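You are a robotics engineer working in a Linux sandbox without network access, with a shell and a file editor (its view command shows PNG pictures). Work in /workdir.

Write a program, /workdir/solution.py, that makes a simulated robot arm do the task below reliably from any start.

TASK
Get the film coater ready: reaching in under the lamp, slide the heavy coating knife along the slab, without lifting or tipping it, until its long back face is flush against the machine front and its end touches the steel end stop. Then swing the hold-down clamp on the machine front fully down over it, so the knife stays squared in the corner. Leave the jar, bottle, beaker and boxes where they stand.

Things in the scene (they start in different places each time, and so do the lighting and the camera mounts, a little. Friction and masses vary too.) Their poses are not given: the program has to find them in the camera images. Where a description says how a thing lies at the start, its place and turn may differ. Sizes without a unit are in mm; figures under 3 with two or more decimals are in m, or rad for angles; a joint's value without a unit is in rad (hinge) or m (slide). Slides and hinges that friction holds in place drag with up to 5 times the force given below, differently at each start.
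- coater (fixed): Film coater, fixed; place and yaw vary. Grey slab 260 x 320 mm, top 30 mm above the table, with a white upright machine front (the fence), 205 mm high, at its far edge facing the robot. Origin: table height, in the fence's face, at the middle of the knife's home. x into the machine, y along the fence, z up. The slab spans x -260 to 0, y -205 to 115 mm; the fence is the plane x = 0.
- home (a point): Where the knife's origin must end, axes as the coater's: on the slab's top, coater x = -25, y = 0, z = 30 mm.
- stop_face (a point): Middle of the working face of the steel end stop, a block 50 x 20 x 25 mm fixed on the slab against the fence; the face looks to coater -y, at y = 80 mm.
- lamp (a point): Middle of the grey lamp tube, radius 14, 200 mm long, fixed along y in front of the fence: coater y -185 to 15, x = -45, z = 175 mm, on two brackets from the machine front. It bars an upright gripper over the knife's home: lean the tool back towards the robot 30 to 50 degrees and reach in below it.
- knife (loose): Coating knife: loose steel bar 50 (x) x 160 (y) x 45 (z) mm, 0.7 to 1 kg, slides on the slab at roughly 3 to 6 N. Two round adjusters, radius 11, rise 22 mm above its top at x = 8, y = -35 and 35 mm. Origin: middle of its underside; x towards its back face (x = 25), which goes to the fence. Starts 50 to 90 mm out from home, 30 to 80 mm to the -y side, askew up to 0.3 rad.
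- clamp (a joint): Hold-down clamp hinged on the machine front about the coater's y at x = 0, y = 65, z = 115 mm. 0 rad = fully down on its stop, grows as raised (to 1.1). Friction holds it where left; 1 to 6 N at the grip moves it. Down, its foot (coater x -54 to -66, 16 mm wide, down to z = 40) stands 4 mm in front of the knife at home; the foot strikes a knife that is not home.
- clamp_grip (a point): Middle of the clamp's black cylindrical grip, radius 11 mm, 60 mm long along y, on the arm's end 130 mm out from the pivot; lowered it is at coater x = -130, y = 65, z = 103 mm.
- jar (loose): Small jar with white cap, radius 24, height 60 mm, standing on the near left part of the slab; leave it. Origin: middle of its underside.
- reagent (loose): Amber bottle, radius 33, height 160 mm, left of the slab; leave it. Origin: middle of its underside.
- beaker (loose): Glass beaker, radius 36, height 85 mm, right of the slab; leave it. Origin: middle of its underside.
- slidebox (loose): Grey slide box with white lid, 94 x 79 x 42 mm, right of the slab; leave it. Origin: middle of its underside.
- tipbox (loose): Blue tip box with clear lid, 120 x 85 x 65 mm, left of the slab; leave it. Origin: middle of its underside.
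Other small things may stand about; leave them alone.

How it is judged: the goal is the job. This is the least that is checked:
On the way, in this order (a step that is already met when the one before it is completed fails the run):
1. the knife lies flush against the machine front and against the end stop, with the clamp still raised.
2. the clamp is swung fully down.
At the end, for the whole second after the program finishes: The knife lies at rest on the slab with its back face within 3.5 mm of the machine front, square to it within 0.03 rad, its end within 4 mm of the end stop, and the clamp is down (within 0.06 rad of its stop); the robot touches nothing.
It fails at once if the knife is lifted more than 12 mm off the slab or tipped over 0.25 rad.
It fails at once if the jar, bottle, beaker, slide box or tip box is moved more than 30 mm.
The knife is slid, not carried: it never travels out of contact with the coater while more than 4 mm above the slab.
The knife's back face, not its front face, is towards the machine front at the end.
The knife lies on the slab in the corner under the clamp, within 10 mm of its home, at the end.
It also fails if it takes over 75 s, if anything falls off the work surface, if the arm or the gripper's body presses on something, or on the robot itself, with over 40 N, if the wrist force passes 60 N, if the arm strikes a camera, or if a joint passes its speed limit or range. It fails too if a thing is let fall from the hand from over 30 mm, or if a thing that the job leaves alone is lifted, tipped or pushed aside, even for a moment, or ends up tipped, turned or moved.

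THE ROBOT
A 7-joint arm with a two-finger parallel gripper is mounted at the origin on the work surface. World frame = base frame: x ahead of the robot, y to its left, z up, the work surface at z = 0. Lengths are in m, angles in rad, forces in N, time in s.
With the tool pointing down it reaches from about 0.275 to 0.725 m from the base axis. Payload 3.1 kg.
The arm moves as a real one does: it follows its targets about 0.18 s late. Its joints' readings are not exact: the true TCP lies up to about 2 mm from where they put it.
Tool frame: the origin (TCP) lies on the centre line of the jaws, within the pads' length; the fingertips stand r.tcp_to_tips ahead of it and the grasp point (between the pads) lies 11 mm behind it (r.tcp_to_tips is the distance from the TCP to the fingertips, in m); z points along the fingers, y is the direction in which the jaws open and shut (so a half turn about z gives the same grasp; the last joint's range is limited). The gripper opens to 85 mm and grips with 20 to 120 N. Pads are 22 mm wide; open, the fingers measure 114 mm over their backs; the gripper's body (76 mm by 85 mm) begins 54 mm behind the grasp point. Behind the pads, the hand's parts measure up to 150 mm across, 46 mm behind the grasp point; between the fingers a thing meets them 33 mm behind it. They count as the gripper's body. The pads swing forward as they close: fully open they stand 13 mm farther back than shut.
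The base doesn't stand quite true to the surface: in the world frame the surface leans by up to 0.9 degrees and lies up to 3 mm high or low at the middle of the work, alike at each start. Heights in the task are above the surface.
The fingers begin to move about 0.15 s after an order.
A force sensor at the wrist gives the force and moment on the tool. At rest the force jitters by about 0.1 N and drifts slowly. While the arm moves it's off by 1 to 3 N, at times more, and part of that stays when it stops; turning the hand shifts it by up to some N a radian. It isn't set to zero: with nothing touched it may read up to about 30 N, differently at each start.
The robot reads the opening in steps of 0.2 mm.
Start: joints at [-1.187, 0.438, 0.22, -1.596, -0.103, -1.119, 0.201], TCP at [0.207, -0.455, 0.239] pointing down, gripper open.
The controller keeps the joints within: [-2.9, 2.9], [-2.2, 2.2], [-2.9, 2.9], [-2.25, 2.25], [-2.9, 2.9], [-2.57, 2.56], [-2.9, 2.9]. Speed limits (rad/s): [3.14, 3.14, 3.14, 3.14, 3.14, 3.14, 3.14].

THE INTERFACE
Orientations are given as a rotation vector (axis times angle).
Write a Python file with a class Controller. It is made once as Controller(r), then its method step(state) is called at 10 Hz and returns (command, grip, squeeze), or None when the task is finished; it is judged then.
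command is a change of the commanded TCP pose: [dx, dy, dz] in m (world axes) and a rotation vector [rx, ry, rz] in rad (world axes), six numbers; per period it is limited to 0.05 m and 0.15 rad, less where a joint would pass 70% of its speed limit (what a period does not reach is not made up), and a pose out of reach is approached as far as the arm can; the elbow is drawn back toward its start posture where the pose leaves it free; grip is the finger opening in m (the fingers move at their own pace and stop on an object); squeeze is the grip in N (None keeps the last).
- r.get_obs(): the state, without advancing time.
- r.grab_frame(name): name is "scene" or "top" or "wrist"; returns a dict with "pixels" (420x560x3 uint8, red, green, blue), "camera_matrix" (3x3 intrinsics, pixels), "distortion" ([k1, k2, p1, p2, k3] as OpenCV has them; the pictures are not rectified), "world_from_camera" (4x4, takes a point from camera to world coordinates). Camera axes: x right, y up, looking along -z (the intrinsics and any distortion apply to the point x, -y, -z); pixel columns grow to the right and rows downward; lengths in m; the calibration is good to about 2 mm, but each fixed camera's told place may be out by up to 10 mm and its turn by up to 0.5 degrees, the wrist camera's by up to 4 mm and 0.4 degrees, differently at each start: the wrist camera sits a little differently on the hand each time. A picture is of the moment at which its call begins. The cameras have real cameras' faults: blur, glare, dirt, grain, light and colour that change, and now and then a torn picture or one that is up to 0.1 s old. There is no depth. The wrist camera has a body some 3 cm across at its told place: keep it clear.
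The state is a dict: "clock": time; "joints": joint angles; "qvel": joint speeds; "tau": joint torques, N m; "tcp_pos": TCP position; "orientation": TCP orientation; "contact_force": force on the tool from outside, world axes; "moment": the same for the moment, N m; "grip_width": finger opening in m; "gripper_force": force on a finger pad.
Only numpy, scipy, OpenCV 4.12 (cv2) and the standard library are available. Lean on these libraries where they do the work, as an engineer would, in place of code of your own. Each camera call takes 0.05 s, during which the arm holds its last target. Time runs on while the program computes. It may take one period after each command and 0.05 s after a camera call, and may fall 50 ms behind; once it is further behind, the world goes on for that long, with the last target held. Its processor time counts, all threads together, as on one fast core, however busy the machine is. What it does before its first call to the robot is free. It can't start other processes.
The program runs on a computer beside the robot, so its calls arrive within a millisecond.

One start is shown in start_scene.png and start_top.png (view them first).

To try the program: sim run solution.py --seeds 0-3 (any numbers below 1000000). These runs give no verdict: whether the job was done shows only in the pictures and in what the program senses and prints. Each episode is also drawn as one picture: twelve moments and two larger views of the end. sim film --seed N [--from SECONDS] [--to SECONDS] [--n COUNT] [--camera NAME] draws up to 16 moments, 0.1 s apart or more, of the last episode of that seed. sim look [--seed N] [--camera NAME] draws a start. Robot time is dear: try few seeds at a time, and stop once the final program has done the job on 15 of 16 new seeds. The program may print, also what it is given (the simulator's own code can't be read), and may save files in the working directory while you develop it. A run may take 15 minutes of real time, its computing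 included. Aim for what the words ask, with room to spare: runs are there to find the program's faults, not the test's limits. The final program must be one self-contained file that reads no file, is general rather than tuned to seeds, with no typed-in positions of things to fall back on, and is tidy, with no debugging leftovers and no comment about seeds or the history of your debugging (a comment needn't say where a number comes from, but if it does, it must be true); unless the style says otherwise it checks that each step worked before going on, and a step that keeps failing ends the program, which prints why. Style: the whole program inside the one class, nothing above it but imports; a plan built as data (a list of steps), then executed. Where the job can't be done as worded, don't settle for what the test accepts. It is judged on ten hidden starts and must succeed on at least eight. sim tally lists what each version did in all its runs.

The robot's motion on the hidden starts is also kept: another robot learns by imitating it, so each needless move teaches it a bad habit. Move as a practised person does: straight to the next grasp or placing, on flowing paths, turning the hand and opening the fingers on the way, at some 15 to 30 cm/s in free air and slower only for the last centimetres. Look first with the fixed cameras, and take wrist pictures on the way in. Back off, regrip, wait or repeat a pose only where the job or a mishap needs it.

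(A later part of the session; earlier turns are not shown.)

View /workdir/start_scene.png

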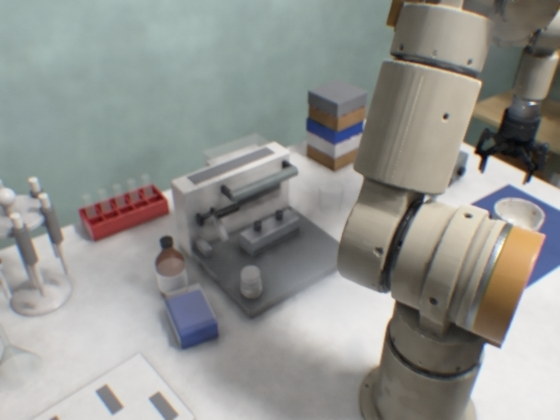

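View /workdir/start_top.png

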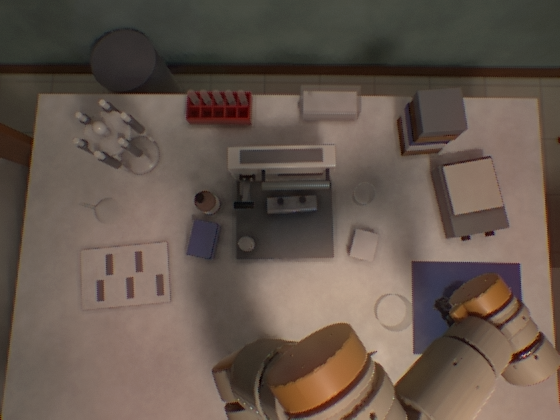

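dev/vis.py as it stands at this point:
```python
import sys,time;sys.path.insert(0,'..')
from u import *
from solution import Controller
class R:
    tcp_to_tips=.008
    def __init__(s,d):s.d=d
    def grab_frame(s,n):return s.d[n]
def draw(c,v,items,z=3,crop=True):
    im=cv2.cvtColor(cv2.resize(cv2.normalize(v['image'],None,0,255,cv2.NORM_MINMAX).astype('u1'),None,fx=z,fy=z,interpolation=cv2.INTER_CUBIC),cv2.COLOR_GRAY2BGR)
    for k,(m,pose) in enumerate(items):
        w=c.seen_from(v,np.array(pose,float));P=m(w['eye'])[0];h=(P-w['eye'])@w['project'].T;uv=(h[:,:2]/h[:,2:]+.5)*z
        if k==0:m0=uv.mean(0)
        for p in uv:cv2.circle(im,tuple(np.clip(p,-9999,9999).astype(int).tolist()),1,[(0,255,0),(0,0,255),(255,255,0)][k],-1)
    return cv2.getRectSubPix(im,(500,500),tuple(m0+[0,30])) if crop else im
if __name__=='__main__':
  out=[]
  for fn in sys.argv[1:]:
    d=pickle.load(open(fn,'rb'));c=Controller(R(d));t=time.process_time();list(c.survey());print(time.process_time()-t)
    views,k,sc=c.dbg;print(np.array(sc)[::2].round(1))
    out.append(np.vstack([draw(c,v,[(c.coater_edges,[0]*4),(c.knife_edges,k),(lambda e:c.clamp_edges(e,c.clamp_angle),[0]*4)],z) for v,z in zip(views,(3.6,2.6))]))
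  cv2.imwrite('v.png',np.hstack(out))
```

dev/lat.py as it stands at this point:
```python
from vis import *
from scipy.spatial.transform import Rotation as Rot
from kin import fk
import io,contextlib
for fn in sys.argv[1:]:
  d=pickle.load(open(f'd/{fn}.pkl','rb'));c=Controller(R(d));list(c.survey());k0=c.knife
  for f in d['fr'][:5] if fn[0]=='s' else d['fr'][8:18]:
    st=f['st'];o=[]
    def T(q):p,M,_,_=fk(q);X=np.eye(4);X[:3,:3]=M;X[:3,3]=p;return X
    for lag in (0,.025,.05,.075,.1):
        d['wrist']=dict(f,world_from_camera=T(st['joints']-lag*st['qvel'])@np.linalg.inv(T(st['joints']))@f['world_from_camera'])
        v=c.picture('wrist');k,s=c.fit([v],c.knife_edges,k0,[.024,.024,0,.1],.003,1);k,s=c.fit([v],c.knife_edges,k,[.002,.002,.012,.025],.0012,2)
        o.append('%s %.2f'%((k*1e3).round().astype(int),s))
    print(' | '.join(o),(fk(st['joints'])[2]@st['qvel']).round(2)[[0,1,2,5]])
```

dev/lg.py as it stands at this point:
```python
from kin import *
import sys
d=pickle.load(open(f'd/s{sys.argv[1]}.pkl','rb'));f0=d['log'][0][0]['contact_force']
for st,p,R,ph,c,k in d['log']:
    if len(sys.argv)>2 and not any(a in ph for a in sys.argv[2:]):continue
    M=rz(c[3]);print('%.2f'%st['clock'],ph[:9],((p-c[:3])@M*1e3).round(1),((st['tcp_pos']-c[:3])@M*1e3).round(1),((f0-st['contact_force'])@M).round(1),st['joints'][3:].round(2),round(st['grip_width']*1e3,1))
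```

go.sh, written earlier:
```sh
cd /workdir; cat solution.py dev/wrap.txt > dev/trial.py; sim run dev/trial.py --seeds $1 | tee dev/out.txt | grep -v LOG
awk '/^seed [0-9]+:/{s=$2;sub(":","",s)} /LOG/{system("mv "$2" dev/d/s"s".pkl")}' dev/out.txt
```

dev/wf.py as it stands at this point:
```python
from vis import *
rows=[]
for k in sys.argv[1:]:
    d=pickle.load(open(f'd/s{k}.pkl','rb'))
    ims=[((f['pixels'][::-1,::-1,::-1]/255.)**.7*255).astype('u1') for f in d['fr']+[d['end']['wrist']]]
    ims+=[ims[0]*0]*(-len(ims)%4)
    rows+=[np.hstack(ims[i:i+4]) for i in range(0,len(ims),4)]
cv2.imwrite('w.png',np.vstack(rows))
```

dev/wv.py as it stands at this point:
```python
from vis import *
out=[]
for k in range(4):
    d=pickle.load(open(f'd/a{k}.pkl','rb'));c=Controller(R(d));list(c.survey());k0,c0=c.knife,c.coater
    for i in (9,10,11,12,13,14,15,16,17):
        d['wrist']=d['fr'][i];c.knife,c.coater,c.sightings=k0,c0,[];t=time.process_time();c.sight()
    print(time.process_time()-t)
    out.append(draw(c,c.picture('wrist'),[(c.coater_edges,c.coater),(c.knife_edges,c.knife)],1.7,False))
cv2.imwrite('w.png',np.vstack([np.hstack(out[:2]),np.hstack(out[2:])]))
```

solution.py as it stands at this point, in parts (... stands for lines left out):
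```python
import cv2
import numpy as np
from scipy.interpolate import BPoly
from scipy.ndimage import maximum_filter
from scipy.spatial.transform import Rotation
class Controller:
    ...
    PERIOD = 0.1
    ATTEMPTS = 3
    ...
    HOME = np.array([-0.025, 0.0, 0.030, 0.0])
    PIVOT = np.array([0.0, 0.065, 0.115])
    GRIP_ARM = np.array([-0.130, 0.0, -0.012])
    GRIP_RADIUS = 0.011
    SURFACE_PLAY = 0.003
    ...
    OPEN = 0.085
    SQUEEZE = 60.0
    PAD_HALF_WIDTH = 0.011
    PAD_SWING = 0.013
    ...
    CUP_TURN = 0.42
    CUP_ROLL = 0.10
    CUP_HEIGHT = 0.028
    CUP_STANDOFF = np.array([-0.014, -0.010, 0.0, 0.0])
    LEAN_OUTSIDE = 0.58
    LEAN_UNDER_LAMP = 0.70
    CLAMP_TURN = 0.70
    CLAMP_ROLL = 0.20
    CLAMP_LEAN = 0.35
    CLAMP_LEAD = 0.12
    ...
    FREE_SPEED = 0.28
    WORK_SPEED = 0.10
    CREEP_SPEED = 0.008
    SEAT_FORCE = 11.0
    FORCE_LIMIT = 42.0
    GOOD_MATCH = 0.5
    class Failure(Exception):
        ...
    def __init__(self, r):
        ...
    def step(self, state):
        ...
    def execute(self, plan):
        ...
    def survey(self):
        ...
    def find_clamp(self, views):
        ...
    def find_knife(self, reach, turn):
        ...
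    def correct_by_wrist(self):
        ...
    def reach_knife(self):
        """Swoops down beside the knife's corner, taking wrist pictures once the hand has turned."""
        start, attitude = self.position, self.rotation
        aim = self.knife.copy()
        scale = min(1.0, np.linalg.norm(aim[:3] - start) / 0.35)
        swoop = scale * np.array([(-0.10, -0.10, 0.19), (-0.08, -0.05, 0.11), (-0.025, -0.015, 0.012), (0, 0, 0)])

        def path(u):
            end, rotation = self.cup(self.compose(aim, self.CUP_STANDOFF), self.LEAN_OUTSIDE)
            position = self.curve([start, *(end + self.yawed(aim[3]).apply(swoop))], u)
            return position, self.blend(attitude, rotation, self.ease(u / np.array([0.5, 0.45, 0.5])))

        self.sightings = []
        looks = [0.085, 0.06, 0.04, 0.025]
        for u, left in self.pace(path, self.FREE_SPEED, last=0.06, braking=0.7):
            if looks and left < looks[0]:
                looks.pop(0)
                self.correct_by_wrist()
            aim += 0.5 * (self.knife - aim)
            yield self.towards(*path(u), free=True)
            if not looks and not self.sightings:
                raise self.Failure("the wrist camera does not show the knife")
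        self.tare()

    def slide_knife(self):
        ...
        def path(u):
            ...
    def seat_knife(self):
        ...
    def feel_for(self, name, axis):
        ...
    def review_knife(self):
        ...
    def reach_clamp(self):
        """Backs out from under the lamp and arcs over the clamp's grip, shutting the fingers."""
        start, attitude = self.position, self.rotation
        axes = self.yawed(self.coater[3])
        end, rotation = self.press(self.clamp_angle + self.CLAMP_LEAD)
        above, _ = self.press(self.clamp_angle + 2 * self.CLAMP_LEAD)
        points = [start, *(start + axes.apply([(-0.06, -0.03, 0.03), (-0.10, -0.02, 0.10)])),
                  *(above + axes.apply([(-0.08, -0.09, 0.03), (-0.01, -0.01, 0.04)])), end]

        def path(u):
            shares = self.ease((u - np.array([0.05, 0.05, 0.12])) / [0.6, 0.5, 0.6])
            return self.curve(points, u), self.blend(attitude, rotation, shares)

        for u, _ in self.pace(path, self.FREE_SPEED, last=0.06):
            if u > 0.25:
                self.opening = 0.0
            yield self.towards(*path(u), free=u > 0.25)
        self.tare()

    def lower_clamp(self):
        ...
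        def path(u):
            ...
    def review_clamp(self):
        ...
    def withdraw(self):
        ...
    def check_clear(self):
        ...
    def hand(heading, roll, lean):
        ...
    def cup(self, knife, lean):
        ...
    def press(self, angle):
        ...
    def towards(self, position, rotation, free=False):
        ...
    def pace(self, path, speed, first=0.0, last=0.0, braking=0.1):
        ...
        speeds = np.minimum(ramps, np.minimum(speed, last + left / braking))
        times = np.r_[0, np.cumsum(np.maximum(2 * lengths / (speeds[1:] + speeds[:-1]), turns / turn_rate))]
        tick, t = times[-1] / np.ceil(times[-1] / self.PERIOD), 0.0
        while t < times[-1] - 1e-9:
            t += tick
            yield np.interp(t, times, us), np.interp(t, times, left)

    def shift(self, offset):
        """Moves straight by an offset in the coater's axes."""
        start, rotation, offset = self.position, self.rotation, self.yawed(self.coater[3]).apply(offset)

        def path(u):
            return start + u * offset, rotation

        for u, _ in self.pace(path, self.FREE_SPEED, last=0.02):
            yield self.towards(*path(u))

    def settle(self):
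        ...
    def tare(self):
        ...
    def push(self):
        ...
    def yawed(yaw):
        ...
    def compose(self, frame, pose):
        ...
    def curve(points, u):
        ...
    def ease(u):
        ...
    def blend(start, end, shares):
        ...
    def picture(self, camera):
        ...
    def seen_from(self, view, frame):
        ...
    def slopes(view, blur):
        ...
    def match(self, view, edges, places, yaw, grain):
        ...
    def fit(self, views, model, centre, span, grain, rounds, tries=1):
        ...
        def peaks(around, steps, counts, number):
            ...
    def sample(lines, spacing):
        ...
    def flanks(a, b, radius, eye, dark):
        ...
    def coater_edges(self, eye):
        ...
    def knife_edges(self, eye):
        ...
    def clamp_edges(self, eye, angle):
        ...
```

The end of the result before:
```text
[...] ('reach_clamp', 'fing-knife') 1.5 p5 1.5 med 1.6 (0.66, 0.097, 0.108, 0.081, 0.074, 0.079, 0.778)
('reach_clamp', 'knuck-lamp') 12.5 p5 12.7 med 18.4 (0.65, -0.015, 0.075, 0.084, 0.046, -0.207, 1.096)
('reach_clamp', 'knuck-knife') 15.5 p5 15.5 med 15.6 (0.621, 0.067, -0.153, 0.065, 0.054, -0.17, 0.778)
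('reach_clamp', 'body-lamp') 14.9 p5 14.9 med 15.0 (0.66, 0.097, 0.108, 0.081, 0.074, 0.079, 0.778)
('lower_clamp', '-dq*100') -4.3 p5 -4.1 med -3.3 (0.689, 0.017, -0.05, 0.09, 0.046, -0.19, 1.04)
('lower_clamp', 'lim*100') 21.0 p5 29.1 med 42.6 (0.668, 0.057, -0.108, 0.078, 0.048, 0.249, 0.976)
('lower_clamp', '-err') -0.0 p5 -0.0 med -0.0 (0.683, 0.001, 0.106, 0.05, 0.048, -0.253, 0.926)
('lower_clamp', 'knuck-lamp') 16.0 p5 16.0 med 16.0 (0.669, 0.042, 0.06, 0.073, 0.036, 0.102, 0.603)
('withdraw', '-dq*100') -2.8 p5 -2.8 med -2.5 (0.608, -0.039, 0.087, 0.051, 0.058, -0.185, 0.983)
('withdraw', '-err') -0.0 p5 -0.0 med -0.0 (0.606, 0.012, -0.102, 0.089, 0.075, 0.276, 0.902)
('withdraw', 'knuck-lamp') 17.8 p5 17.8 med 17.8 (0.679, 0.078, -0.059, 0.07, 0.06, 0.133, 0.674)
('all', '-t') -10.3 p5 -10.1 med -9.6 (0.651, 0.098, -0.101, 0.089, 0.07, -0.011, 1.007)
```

```bash
cd /workdir; python3 - <<'E'
s=open('solution.py').read()
s=s.replace('''            t += tick
''','''            t += tick * self.wrist_freedom()
''')
s=s.replace('''    def shift(self''','''    def wrist_freedom(self):
        """The share of full speed to use: less near a straight wrist turned side-on, where joints race."""
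        turn, bend = (self.state["joints"] + 0.25 * self.state["qvel"])[4:6]
        return np.clip(np.hypot(bend, 0.6 * np.cos(turn)) / 0.5, 0.4, 1.0)

    def shift(self''')
s=s.replace("[(-0.10, -0.10, 0.19), (-0.08, -0.05, 0.11),","[(-0.07, -0.10, 0.19), (-0.065, -0.06, 0.11),")
s=s.replace("(-0.10, -0.02, 0.10)","(-0.12, -0.02, 0.10)").replace("[(-0.08, -0.09, 0.03),","[(-0.10, -0.09, 0.04),")
open('solution.py','w').write(s)
E
cd dev; OMP_NUM_THREADS=1 python3 emu.py | grep "^(" | grep -E "dq|lim|err|reach_clamp|all"; sh go.sh 0-3
```

```text
('reach_knife', '-dq*100') -29.3 p5 -18.4 med -13.3 (0.636, 0.09, -0.096, 0.07, 0.031, -0.202, 1.042)
('reach_knife', 'lim*100') 0.0 p5 6.4 med 32.9 (0.636, 0.09, -0.096, 0.07, 0.031, -0.202, 1.042)
('reach_knife', '-err') -7.9 p5 -0.0 med -0.0 (0.621, 0.067, -0.153, 0.065, 0.054, -0.17, 0.778)
('slide_knife', '-dq*100') -34.8 p5 -11.8 med -5.2 (0.632, 0.061, -0.154, 0.055, 0.043, 0.222, 0.761)
('slide_knife', 'lim*100') 0.0 p5 17.6 med 30.7 (0.632, 0.061, -0.154, 0.055, 0.043, 0.222, 0.761)
('slide_knife', '-err') -9.6 p5 -0.0 med -0.0 (0.632, 0.061, -0.154, 0.055, 0.043, 0.222, 0.761)
('seat_knife', '-dq*100') -4.1 p5 -3.0 med -1.9 (0.632, 0.061, -0.154, 0.055, 0.043, 0.222, 0.761)
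('seat_knife', 'lim*100') 4.6 p5 28.0 med 44.1 (0.632, 0.061, -0.154, 0.055, 0.043, 0.222, 0.761)
('seat_knife', '-err') -0.0 p5 -0.0 med -0.0 (0.664, 0.014, -0.1, 0.085, 0.074, 0.03, 0.953)
('reach_clamp', '-dq*100') -34.8 p5 -27.6 med -15.0 (0.631, 0.089, -0.152, 0.057, 0.042, 0.139, 0.863)
('reach_clamp', 'lim*100') 0.0 p5 14.1 med 32.7 (0.632, 0.061, -0.154, 0.055, 0.043, 0.222, 0.761)
('reach_clamp', '-err') -81.4 p5 -0.0 med -0.0 (0.632, 0.061, -0.154, 0.055, 0.043, 0.222, 0.761)
('reach_clamp', '-q6*100') -37.5 p5 -2.6 med 30.2 (0.632, 0.061, -0.154, 0.055, 0.043, 0.222, 0.761)
('reach_clamp', 'fing-lamp') 20.5 p5 21.5 med 31.7 (0.65, -0.015, 0.075, 0.084, 0.046, -0.207, 1.096)
('reach_clamp', 'fing-fence') 14.1 p5 14.6 med 15.6 (0.606, -0.051, -0.108, 0.064, 0.031, 0.258, 0.72)
('reach_clamp', 'fing-slab') 9.8 p5 10.0 med 10.6 (0.606, -0.051, -0.108, 0.064, 0.031, 0.258, 0.72)
('reach_clamp', 'fing-clamp') 5.7 p5 5.8 med 6.9 (0.666, 0.034, -0.136, 0.06, 0.059, -0.063, 1.096)
('reach_clamp', 'fing-knife') 0.7 p5 0.9 med 1.4 (0.606, -0.051, -0.108, 0.064, 0.031, 0.258, 0.72)
('reach_clamp', 'knuck-lamp') 20.8 p5 21.5 med 26.4 (0.666, 0.034, -0.136, 0.06, 0.059, -0.063, 1.096)
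('reach_clamp', 'knuck-knife') 14.4 p5 14.7 med 15.3 (0.606, -0.051, -0.108, 0.064, 0.031, 0.258, 0.72)
('reach_clamp', 'body-lamp') 14.1 p5 14.3 med 14.8 (0.606, -0.051, -0.108, 0.064, 0.031, 0.258, 0.72)
('lower_clamp', '-dq*100') -4.3 p5 -4.0 med -3.3 (0.689, 0.017, -0.05, 0.09, 0.046, -0.19, 1.04)
('lower_clamp', 'lim*100') 16.0 p5 25.4 med 42.5 (0.686, 0.069, -0.117, 0.085, 0.056, 0.146, 0.734)
('lower_clamp', '-err') -0.0 p5 -0.0 med -0.0 (0.683, 0.001, 0.106, 0.05, 0.048, -0.253, 0.926)
('withdraw', '-dq*100') -2.9 p5 -2.8 med -2.5 (0.608, -0.039, 0.087, 0.051, 0.058, -0.185, 0.983)
('withdraw', '-err') -0.0 p5 -0.0 med -0.0 (0.606, 0.012, -0.102, 0.089, 0.075, 0.276, 0.902)
('all', '-t') -12.4 p5 -11.7 med -10.2 (0.689, 0.017, -0.05, 0.09, 0.046, -0.19, 1.04)
seed 0: ran (14.12 s, 0.17 s of it while the program computed)
  peaks (forces smoothed over 0.04 s; joint_speed as a share of its limit): {'wrist_N': 28.28, 'joint_speed': 0.46}
  printed:
    coater top [ 0.682  -0.064   0.     -0.1579] 0.8809092
    coater scene [ 0.6626 -0.069   0.     -0.1463] 0.7797798
    clamp 0.9 0.6709547
    knife [-0.081  -0.036   0.03    0.1432] 0.79517674 [ 0.5868 -0.0898  0.03   -0.0089]
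    sight [ 0.5936 -0.0796  0.0285  0.009 ] 0.71616715
    sight [ 0.5958 -0.0778  0.0255  0.0179] 0.6823217
    sight [ 0.5942 -0.0783  0.0292  0.0403] 0.58893615
    sight [ 0.5946 -0.0784  0.03    0.0448] 0.55643636
    miss [-3.2275 -8.3736 -1.3568] [15.3898 19.5948  6.7023] [ 0.4863 -3.0094  3.2717]
    stop -0.00108923981804189 -0.05578912926924056 6.6137225156012 [  1.4538   3.3452 -16.4914]
    The knife is in its corner and the clamp is down.
seed 1: ran (14.42 s, 0.17 s of it while the program computed)
  peaks (forces smoothed over 0.04 s; joint_speed as a share of its limit): {'wrist_N': 35.97, 'joint_speed': 0.4}
  printed:
    coater top [0.626  0.1    0.     0.1424] 0.908745
    coater scene [0.6348 0.09   0.     0.1405] 0.92267305
    clamp 0.7250000000000001 0.7262948
    knife [-0.103  -0.058   0.03   -0.0597] 0.79578483 [0.5366 0.0231 0.03   0.0818]
    sight [0.5474 0.0208 0.0278 0.0997] 0.7488198
    sight [0.5477 0.0205 0.0285 0.1086] 0.7890522
    sight [0.5512 0.0226 0.0251 0.1131] 0.6894717
    sight [0.5463 0.0194 0.0308 0.1176] 0.64705265
    miss [-4.8551 -0.6763 -0.549 ] [10.6313 17.1741 -1.6029] [ 0.6132 -3.3819  2.9216]
    stop -0.0009483285806468345 -0.03127794947802897 6.82066419237751 [  4.7092   2.9076 -20.5659]
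    The knife is in its corner and the clamp is down.
seed 2: ran (14.62 s, 0.17 s of it while the program computed)
  peaks (forces smoothed over 0.04 s; joint_speed as a share of its limit): {'wrist_N': 33.85, 'joint_speed': 0.47}
  printed:
    coater top [ 0.698 -0.028  0.    -0.13 ] 0.83383715
    coater scene [ 0.6718 -0.0099  0.     -0.1339] 0.8625663
    clamp 0.7000000000000001 0.66727054
    knife [-0.089  -0.047   0.03   -0.2386] 0.79606783 [ 0.5905 -0.0538  0.03   -0.3706]
    sight [ 0.6045 -0.0553  0.0262 -0.3527] 0.5484501
    sight [ 0.6015 -0.0564  0.0292 -0.3437] 0.58174515
    sight [ 0.6041 -0.0559  0.0289 -0.3303] 0.4758685
    sight [ 0.6099 -0.0564  0.0266 -0.3572] 0.4512662
    miss [-6.3204 -6.9938  0.4158] [ 8.1127 16.54    5.2069] [ 0.7745 -2.925   2.0011]
    stop 0.00015536399246042498 -0.019022359582423178 2.9148933728808872 [ -4.4468   2.5653 -10.9571]
    The knife is in its corner and the clamp is down.
seed 3: ran (14.92 s, 0.28 s of it while the program computed)
  peaks (forces smoothed over 0.04 s; joint_speed as a share of its limit): {'wrist_N': 35.51, 'joint_speed': 0.46}
  printed:
    coater top [ 0.616  -0.012   0.      0.0279] 0.83027166
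    coater scene [ 0.621  -0.0014  0.      0.0279] 0.80141103
    clamp 0.65 0.7053429
    knife [-0.112 -0.06   0.03  -0.179] 0.7280901 [ 0.5082 -0.0698  0.03   -0.1511]
    sight [ 0.5119 -0.059   0.0225 -0.1779] 0.65550613
    sight [ 0.5061 -0.063   0.0292 -0.1601] 0.53286344
    sight [ 0.5188 -0.0586  0.0221 -0.1422] 0.53717124
    sight [ 0.5199 -0.0594  0.0232 -0.169 ] 0.5077659
    miss [-4.8354 -3.5864 -1.5281] [ 9.4705 17.0084  0.2192] [ 0.9981 -3.8086  3.4256]
    stop 0.0007434246643984038 -0.025150154530226076 6.754194211166375 [  2.5806   5.7199 -20.2694]
    The knife is in its corner and the clamp is down.
seed 0 drawn, picture: /workdir/pics/film_10_0.png
seed 1 drawn, picture: /workdir/pics/film_10_1.png
seed 2 drawn, picture: /workdir/pics/film_10_2.png
seed 3 drawn, picture: /workdir/pics/film_10_3.png
4 run
```

```bash
cd /workdir/dev; cat > wo.py <<'E'
from vis import *
rows=[]
for k in sys.argv[1:]:
    d=pickle.load(open(f'd/s{k}.pkl','rb'));c=Controller(R(d));c.survey();ims=[]
    for f in d['fr'][:4]:
        d['wrist']=f;c.SURFACE_PLAY=1;kn=c.find_knife(.021,.07)
        ims.append(draw(c,c.picture('wrist'),[(c.knife_edges,c.knife if kn is None else kn)]*2,1.4,False)[::-1,::-1][:400,60:620])
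    rows.append(np.hstack(ims))
cv2.imwrite('w.png',np.vstack(rows))
E
python3 wo.py 0 1 2 3 >/dev/null; sed -i 's/list(c.survey())/c.survey()/' lat.py vis.py wv.py; python3 lat.py s0 s1 s2 s3 | grep '|'; python3 lg.py 2 knife | tail -n +18
```

View /workdir/dev/w.png

```text
[594 -80  28  13] 0.72 | [590 -82  32  20] 0.72 | [586 -85  35  20] 0.72 | [583 -88  38  27] 0.72 | [606 -71  19  41] 0.63 [ 0.12  0.12 -0.15 -0.14]
[595 -78  26  20] 0.68 | [593 -80  28  20] 0.68 | [592 -81  31  20] 0.68 | [590 -82  33  20] 0.68 | [587 -84  36  20] 0.68 [ 0.07  0.07 -0.1  -0.04]
[594 -78  29  34] 0.59 | [594 -80  31  63] 0.57 | [575 -95  40  20] 0.52 | [598 -82  29 120] 0.45 | [596 -84  32 120] 0.45 [ 0.07  0.1  -0.12  0.05]
[595 -79  29  56] 0.56 | [595 -80  32  48] 0.56 | [594 -81  34  48] 0.56 | [594 -82  35  56] 0.53 | [574 -95  43   5] 0.47 [ 0.04  0.06 -0.09  0.02]
[548  21  28 103] 0.75 | [546  19  30 125] 0.75 | [543  14  35 110] 0.75 | [540  12  38 110] 0.75 | [539  10  40 146] 0.75 [ 0.09  0.14 -0.15 -0.1 ]
[547  20  29 103] 0.79 | [546  19  31 103] 0.79 | [544  17  34 110] 0.79 | [546  18  34 146] 0.72 | [543  16  37 146] 0.72 [ 0.06  0.06 -0.1  -0.02]
[553  23  25  53] 0.55 | [548  20  28 110] 0.69 | [547  19  30 110] 0.69 | [545  18  32 110] 0.69 | [541  16  35 110] 0.69 [ 0.1   0.06 -0.1   0.04]
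[547  20  31 118] 0.65 | [544  18  33 110] 0.65 | [547  19  32 139] 0.60 | [546  19  34 146] 0.60 | [553  23  27 232] 0.40 [ 0.05  0.04 -0.07  0.02]
[ 602  -55   28 -356] 0.55 | [ 601  -57   30 -349] 0.55 | [ 598  -58   33 -349] 0.55 | [ 597  -60   35 -342] 0.55 | [ 595  -60   37 -342] 0.54 [ 0.07  0.07 -0.11 -0.09]
[ 602  -56   29 -342] 0.58 | [ 600  -57   31 -342] 0.58 | [ 598  -58   33 -342] 0.59 | [ 595  -58   35 -335] 0.56 | [ 601  -57   28 -270] 0.42 [ 0.1   0.03 -0.09  0.03]
[ 602  -56   29 -335] 0.48 | [ 603  -57   30 -342] 0.48 | [ 602  -58   31 -349] 0.48 | [ 603  -58   31 -371] 0.47 | [ 611  -58   26 -378] 0.47 [ 0.05  0.02 -0.05  0.03]
[ 609  -57   27 -363] 0.45 | [ 609  -57   28 -363] 0.45 | [ 607  -58   29 -363] 0.45 | [ 614  -58   25 -378] 0.48 | [ 613  -59   26 -378] 0.49 [ 0.03  0.03 -0.03  0.03]
[ 513  -58   22 -180] 0.67 | [ 511  -60   25 -165] 0.68 | [ 507  -63   29 -165] 0.68 | [ 504  -64   31 -151] 0.69 | [ 500  -67   35 -151] 0.70 [ 0.1   0.11 -0.15 -0.17]
[ 506  -63   29 -158] 0.54 | [ 505  -65   32 -158] 0.53 | [ 520  -58   22 -165] 0.56 | [ 519  -59   24 -158] 0.56 | [ 519  -59   25 -151] 0.56 [ 0.06  0.06 -0.11 -0.07]
[ 514  -61   26 -130] 0.50 | [ 517  -60   25 -151] 0.54 | [ 519  -61   25 -130] 0.55 | [ 518  -62   27 -130] 0.55 | [ 516  -64   29 -122] 0.55 [ 0.06  0.07 -0.1  -0.04]
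[ 493  -67   29 -180] 0.41 | [ 519  -61   25 -158] 0.50 | [ 520  -62   26 -158] 0.50 | [ 518  -63   28 -158] 0.50 | [ 518  -64   30 -165] 0.51 [ 0.03  0.05 -0.07  0.01]
1.98 reach_kni [-240.2 -205.   188.3] [-260.8 -236.4  200.8] [ 1.  -0.1  0.9] [-1.72  0.36 -1.02  1.53] 85.1
2.08 reach_kni [-232.7 -193.6  181.7] [-253.1 -224.6  196.2] [-0.2  0.4  0.7] [-1.77  0.43 -0.96  1.6 ] 85.1
2.17 reach_kni [-224.2 -181.   173.3] [-245.  -213.   191.4] [ 0.3 -0.4  0.1] [-1.82  0.51 -0.87  1.65] 85.1
2.27 reach_kni [-212.6 -164.6  160.2] [-236.6 -201.3  186. ] [-0.2  0.7 -0.1] [-1.88  0.6  -0.78  1.69] 85.1
2.38 reach_kni [-200.2 -148.3  144.2] [-227.1 -189.2  179.4] [ 0.9  0.2 -0.3] [-1.95  0.7  -0.67  1.71] 85.1
2.48 reach_kni [-192.4 -138.9  133. ] [-217.1 -176.2  170. ] [1.4 0.8 0.1] [-2.02  0.83 -0.54  1.71] 85.1
2.58 reach_kni [-186.  -131.7  123.3] [-206.5 -161.3  159.8] [ 0.2 -0.4 -1.5] [-2.07  0.94 -0.44  1.69] 85.1
2.67 reach_kni [-180.2 -125.6  114.2] [-198.2 -149.9  147.2] [ 0.9 -0.2  0.6] [-2.09  1.02 -0.36  1.66] 85.1
2.77 reach_kni [-181.  -121.4  107.7] [-204.3 -141.4  138.3] [ 0.4 -0.7  0.9] [-2.1   1.08 -0.31  1.62] 85.1
2.92 reach_kni [-172.8 -117.5   99.5] [-196.7 -129.5  123.9] [ 0.4 -0.7 -0. ] [-2.1   1.14 -0.26  1.57] 85.1
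3.02 reach_kni [-166.9 -114.1   92.4] [-192.7 -125.1  113.7] [1.2 0.1 0.4] [-2.09  1.16 -0.24  1.55] 85.1
3.12 reach_kni [-161.7 -111.1   85.7] [-182.1 -121.4  103.1] [-0.   0.2  0.2] [-2.07  1.18 -0.22  1.53] 85.1
3.27 reach_kni [-157.8 -108.7   80.5] [-171.8 -116.5   91.4] [0.4 0.  0.8] [-2.05  1.2  -0.19  1.52] 85.1
3.38 reach_kni [-154.4 -106.5   75.8] [-167.2 -114.7   86.7] [ 0.6  0.4 -0.3] [-2.04  1.2  -0.18  1.51] 85.1
3.48 reach_kni [-151.4 -104.5   71.6] [-162.3 -112.2   82.1] [0.6 0.3 0. ] [-2.04  1.21 -0.16  1.5 ] 85.1
3.62 reach_kni [-148.5 -102.8   67.8] [-156.9 -107.8   75.8] [0.3 0.6 0.1] [-2.03  1.22 -0.15  1.49] 85.1
3.73 reach_kni [-145.9 -101.2   64.5] [-154.  -105.4   72.6] [ 0.7  0.6 -0.2] [-2.02  1.22 -0.14  1.48] 85.1
3.83 reach_kni [-143.5  -99.8   61.5] [-150.8 -102.1   69.3] [ 0.4  0.1 -0.1] [-2.02  1.23 -0.13  1.48] 85.1
3.98 reach_kni [-141.1  -98.5   58.8] [-147.2  -99.8   64.7] [ 0.4 -0.1 -0. ] [-2.01  1.24 -0.11  1.47] 85.1
4.08 reach_kni [-138.8  -97.4   56.3] [-145.2 -100.    62.4] [-0.1  0.4  0.2] [-2.01  1.24 -0.1   1.47] 85.1
4.17 reach_kni [-136.5  -96.3   54.1] [-142.8  -99.5   60. ] [ 1.   0.3 -0.1] [-2.    1.24 -0.1   1.47] 85.1
4.28 reach_kni [-134.4  -95.3   52.2] [-140.4  -98.5   57.5] [ 0.2  0.1 -0.1] [-2.    1.24 -0.09  1.47] 85.1
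4.38 reach_kni [-132.1  -94.3   50.4] [-138.2  -97.3   55.3] [0.5 0.1 0.1] [-1.99  1.23 -0.08  1.47] 85.1
4.47 reach_kni [-129.8  -93.4   48.9] [-136.1  -96.9   53.2] [ 0.6 -0.2 -0.2] [-1.99  1.23 -0.07  1.48] 85.1
4.58 reach_kni [-127.7  -92.7   47.8] [-133.9  -97.2   51.4] [ 0.3 -0.3 -0.2] [-1.99  1.22 -0.07  1.49] 85.1
4.67 slide_kni [-124.8  -90.8   47.8] [-131.8  -98.1   49.8] [ 0.4  0.7 -0.2] [-1.98  1.21 -0.06  1.5 ] 85.1
4.78 slide_kni [-120.9  -88.3   47.8] [-129.5  -96.    48.6] [-0.1  0.4  0.4] [-1.98  1.19 -0.06  1.52] 85.1
4.88 slide_kni [-116.8  -85.7   47.8] [-126.2  -91.5   48.3] [-0.1  0.2  0. ] [-1.97  1.18 -0.06  1.54] 85.1
4.97 slide_kni [-112.6  -83.1   47.7] [-122.7  -88.8   48.2] [1.  1.3 0.3] [-1.96  1.16 -0.05  1.56] 85.1
5.08 slide_kni [-108.4  -80.5   47.7] [-119.9  -88.7   47.7] [0.9 0.8 0.2] [-1.96  1.15 -0.04  1.58] 85.1
5.17 slide_kni [-104.   -78.2   47.6] [-114.2  -83.4   48.1] [1.2 0.2 1.7] [-1.96  1.14 -0.02  1.58] 85.1
5.28 slide_kni [-99.  -76.   47.5] [-107.8  -79.1   49. ] [ 0.9  0.9 -0.3] [-1.97  1.13  0.01  1.59] 85.1
5.38 slide_kni [-93.4 -73.9  47.4] [-104.2  -77.2   48.5] [ 2.   0.7 -1.3] [-1.98  1.12  0.04  1.59] 85.1
5.47 slide_kni [-87.4 -71.6  47.4] [-99.9 -75.2  48.3] [ 1.8  1.2 -1.6] [-1.99  1.09  0.06  1.6 ] 85.1
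5.58 slide_kni [-81.  -69.1  47.3] [-94.9 -73.3  48.3] [ 1.1  0.4 -1.8] [-1.99  1.05  0.06  1.61] 85.1
5.67 slide_kni [-74.5 -66.2  47.2] [-91.9 -72.4  46.5] [ 2.6  1.7 -1.5] [-1.99  1.01  0.06  1.63] 85.1
5.78 slide_kni [-67.7 -63.1  47.2] [-85.7 -70.   46.5] [ 1.4  1.3 -1.3] [-1.97  0.96  0.04  1.64] 85.1
5.88 slide_kni [-61.4 -59.9  47.2] [-78.7 -67.1  46.9] [0.8 1.1 1.4] [-1.95  0.92  0.02  1.65] 85.1
5.97 slide_kni [-56.5 -57.3  47.2] [-71.7 -65.7  47.1] [1.6 0.6 1.3] [-1.93  0.89 -0.    1.66] 85.1
6.08 slide_kni [-52.7 -55.1  47.2] [-65.2 -63.5  47. ] [1.6 1.2 0.2] [-1.91  0.85 -0.02  1.68] 85.1
6.17 slide_kni [-49.8 -53.5  47.1] [-59.8 -60.1  47. ] [0.9 0.7 0.5] [-1.89  0.83 -0.04  1.7 ] 85.1
6.28 slide_kni [-47.5 -52.1  47.1] [-55.5 -57.1  47. ] [0.8 1.6 0.8] [-1.87  0.81 -0.05  1.71] 85.1
6.38 slide_kni [-45.9 -51.2  47.1] [-52.2 -54.7  47. ] [1.1 0.7 0.9] [-1.86  0.79 -0.06  1.73] 85.1
6.47 slide_kni [-44.7 -50.5  47.1] [-49.5 -53.   47. ] [1.1 0.7 0.6] [-1.85  0.78 -0.07  1.74] 85.1
6.58 slide_kni [-43.8 -49.9  47.1] [-47.5 -51.8  47. ] [1.  1.  1.1] [-1.85  0.76 -0.07  1.76] 85.1
6.67 slide_kni [-42.9 -49.3  47.1] [-46.  -50.9  47. ] [1.3 0.9 0.9] [-1.85  0.75 -0.07  1.77] 85.1
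6.78 seat_knif [-42.1 -49.1  47.1] [-45.1 -50.2  46.9] [1.7 1.  1. ] [-1.84  0.74 -0.07  1.78] 85.1
6.88 seat_knif [-41.3 -49.1  47.1] [-44.5 -50.   46.7] [ 5.1  4.  -1.2] [-1.84  0.73 -0.07  1.8 ] 85.1
6.97 seat_knif [-40.5 -49.1  47.3] [-44.2 -49.9  46.5] [ 9.3  6.5 -4.4] [-1.84  0.72 -0.07  1.81] 85.1
7.08 seat_knif [-39.7 -49.3  47.7] [-44.  -49.9  46.4] [13.   7.9 -7.7] [-1.84  0.71 -0.07  1.82] 85.1
7.17 seat_knif [-39.  -49.5  48.2] [-43.9 -49.9  46.3] [ 16.7   8.8 -10.4] [-1.84  0.7  -0.07  1.83] 85.1
7.28 seat_knif [-38.5 -49.7  48.9] [-43.7 -49.8  46.2] [ 20.3   9.8 -13.1] [-1.84  0.69 -0.07  1.84] 85.1
7.38 seat_knif [-38.4 -50.   49.6] [-43.6 -49.9  46.1] [ 23.6  10.  -15.3] [-1.84  0.68 -0.07  1.85] 85.1
7.47 seat_knif [-39.2 -49.2  50.4] [-43.5 -49.9  46. ] [ 25.6  10.2 -17.3] [-1.84  0.67 -0.07  1.86] 85.1
7.58 seat_knif [-40.  -48.4  51.2] [-43.5 -49.9  45.9] [ 26.5   8.8 -18.4] [-1.84  0.67 -0.07  1.87] 85.1
7.67 seat_knif [-40.8 -47.6  52. ] [-43.5 -50.   45.9] [ 27.3   7.3 -19.1] [-1.84  0.66 -0.07  1.88] 85.1
7.78 seat_knif [-41.6 -46.8  52.7] [-43.6 -49.8  46. ] [ 21.4   9.7 -13.5] [-1.84  0.65 -0.07  1.89] 85.1
7.88 seat_knif [-42.1 -46.   52.9] [-43.9 -49.8  46.4] [15.8 11.2 -3.7] [-1.85  0.65 -0.06  1.89] 85.1
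7.97 seat_knif [-42.4 -45.3  52.7] [-44.1 -49.7  46.8] [10.9 12.4  3.6] [-1.85  0.64 -0.06  1.9 ] 85.1
8.07 seat_knif [-42.6 -44.8  52.4] [-44.2 -49.5  47.3] [ 9.1 14.3  5. ] [-1.86  0.63 -0.05  1.91] 85.1
```

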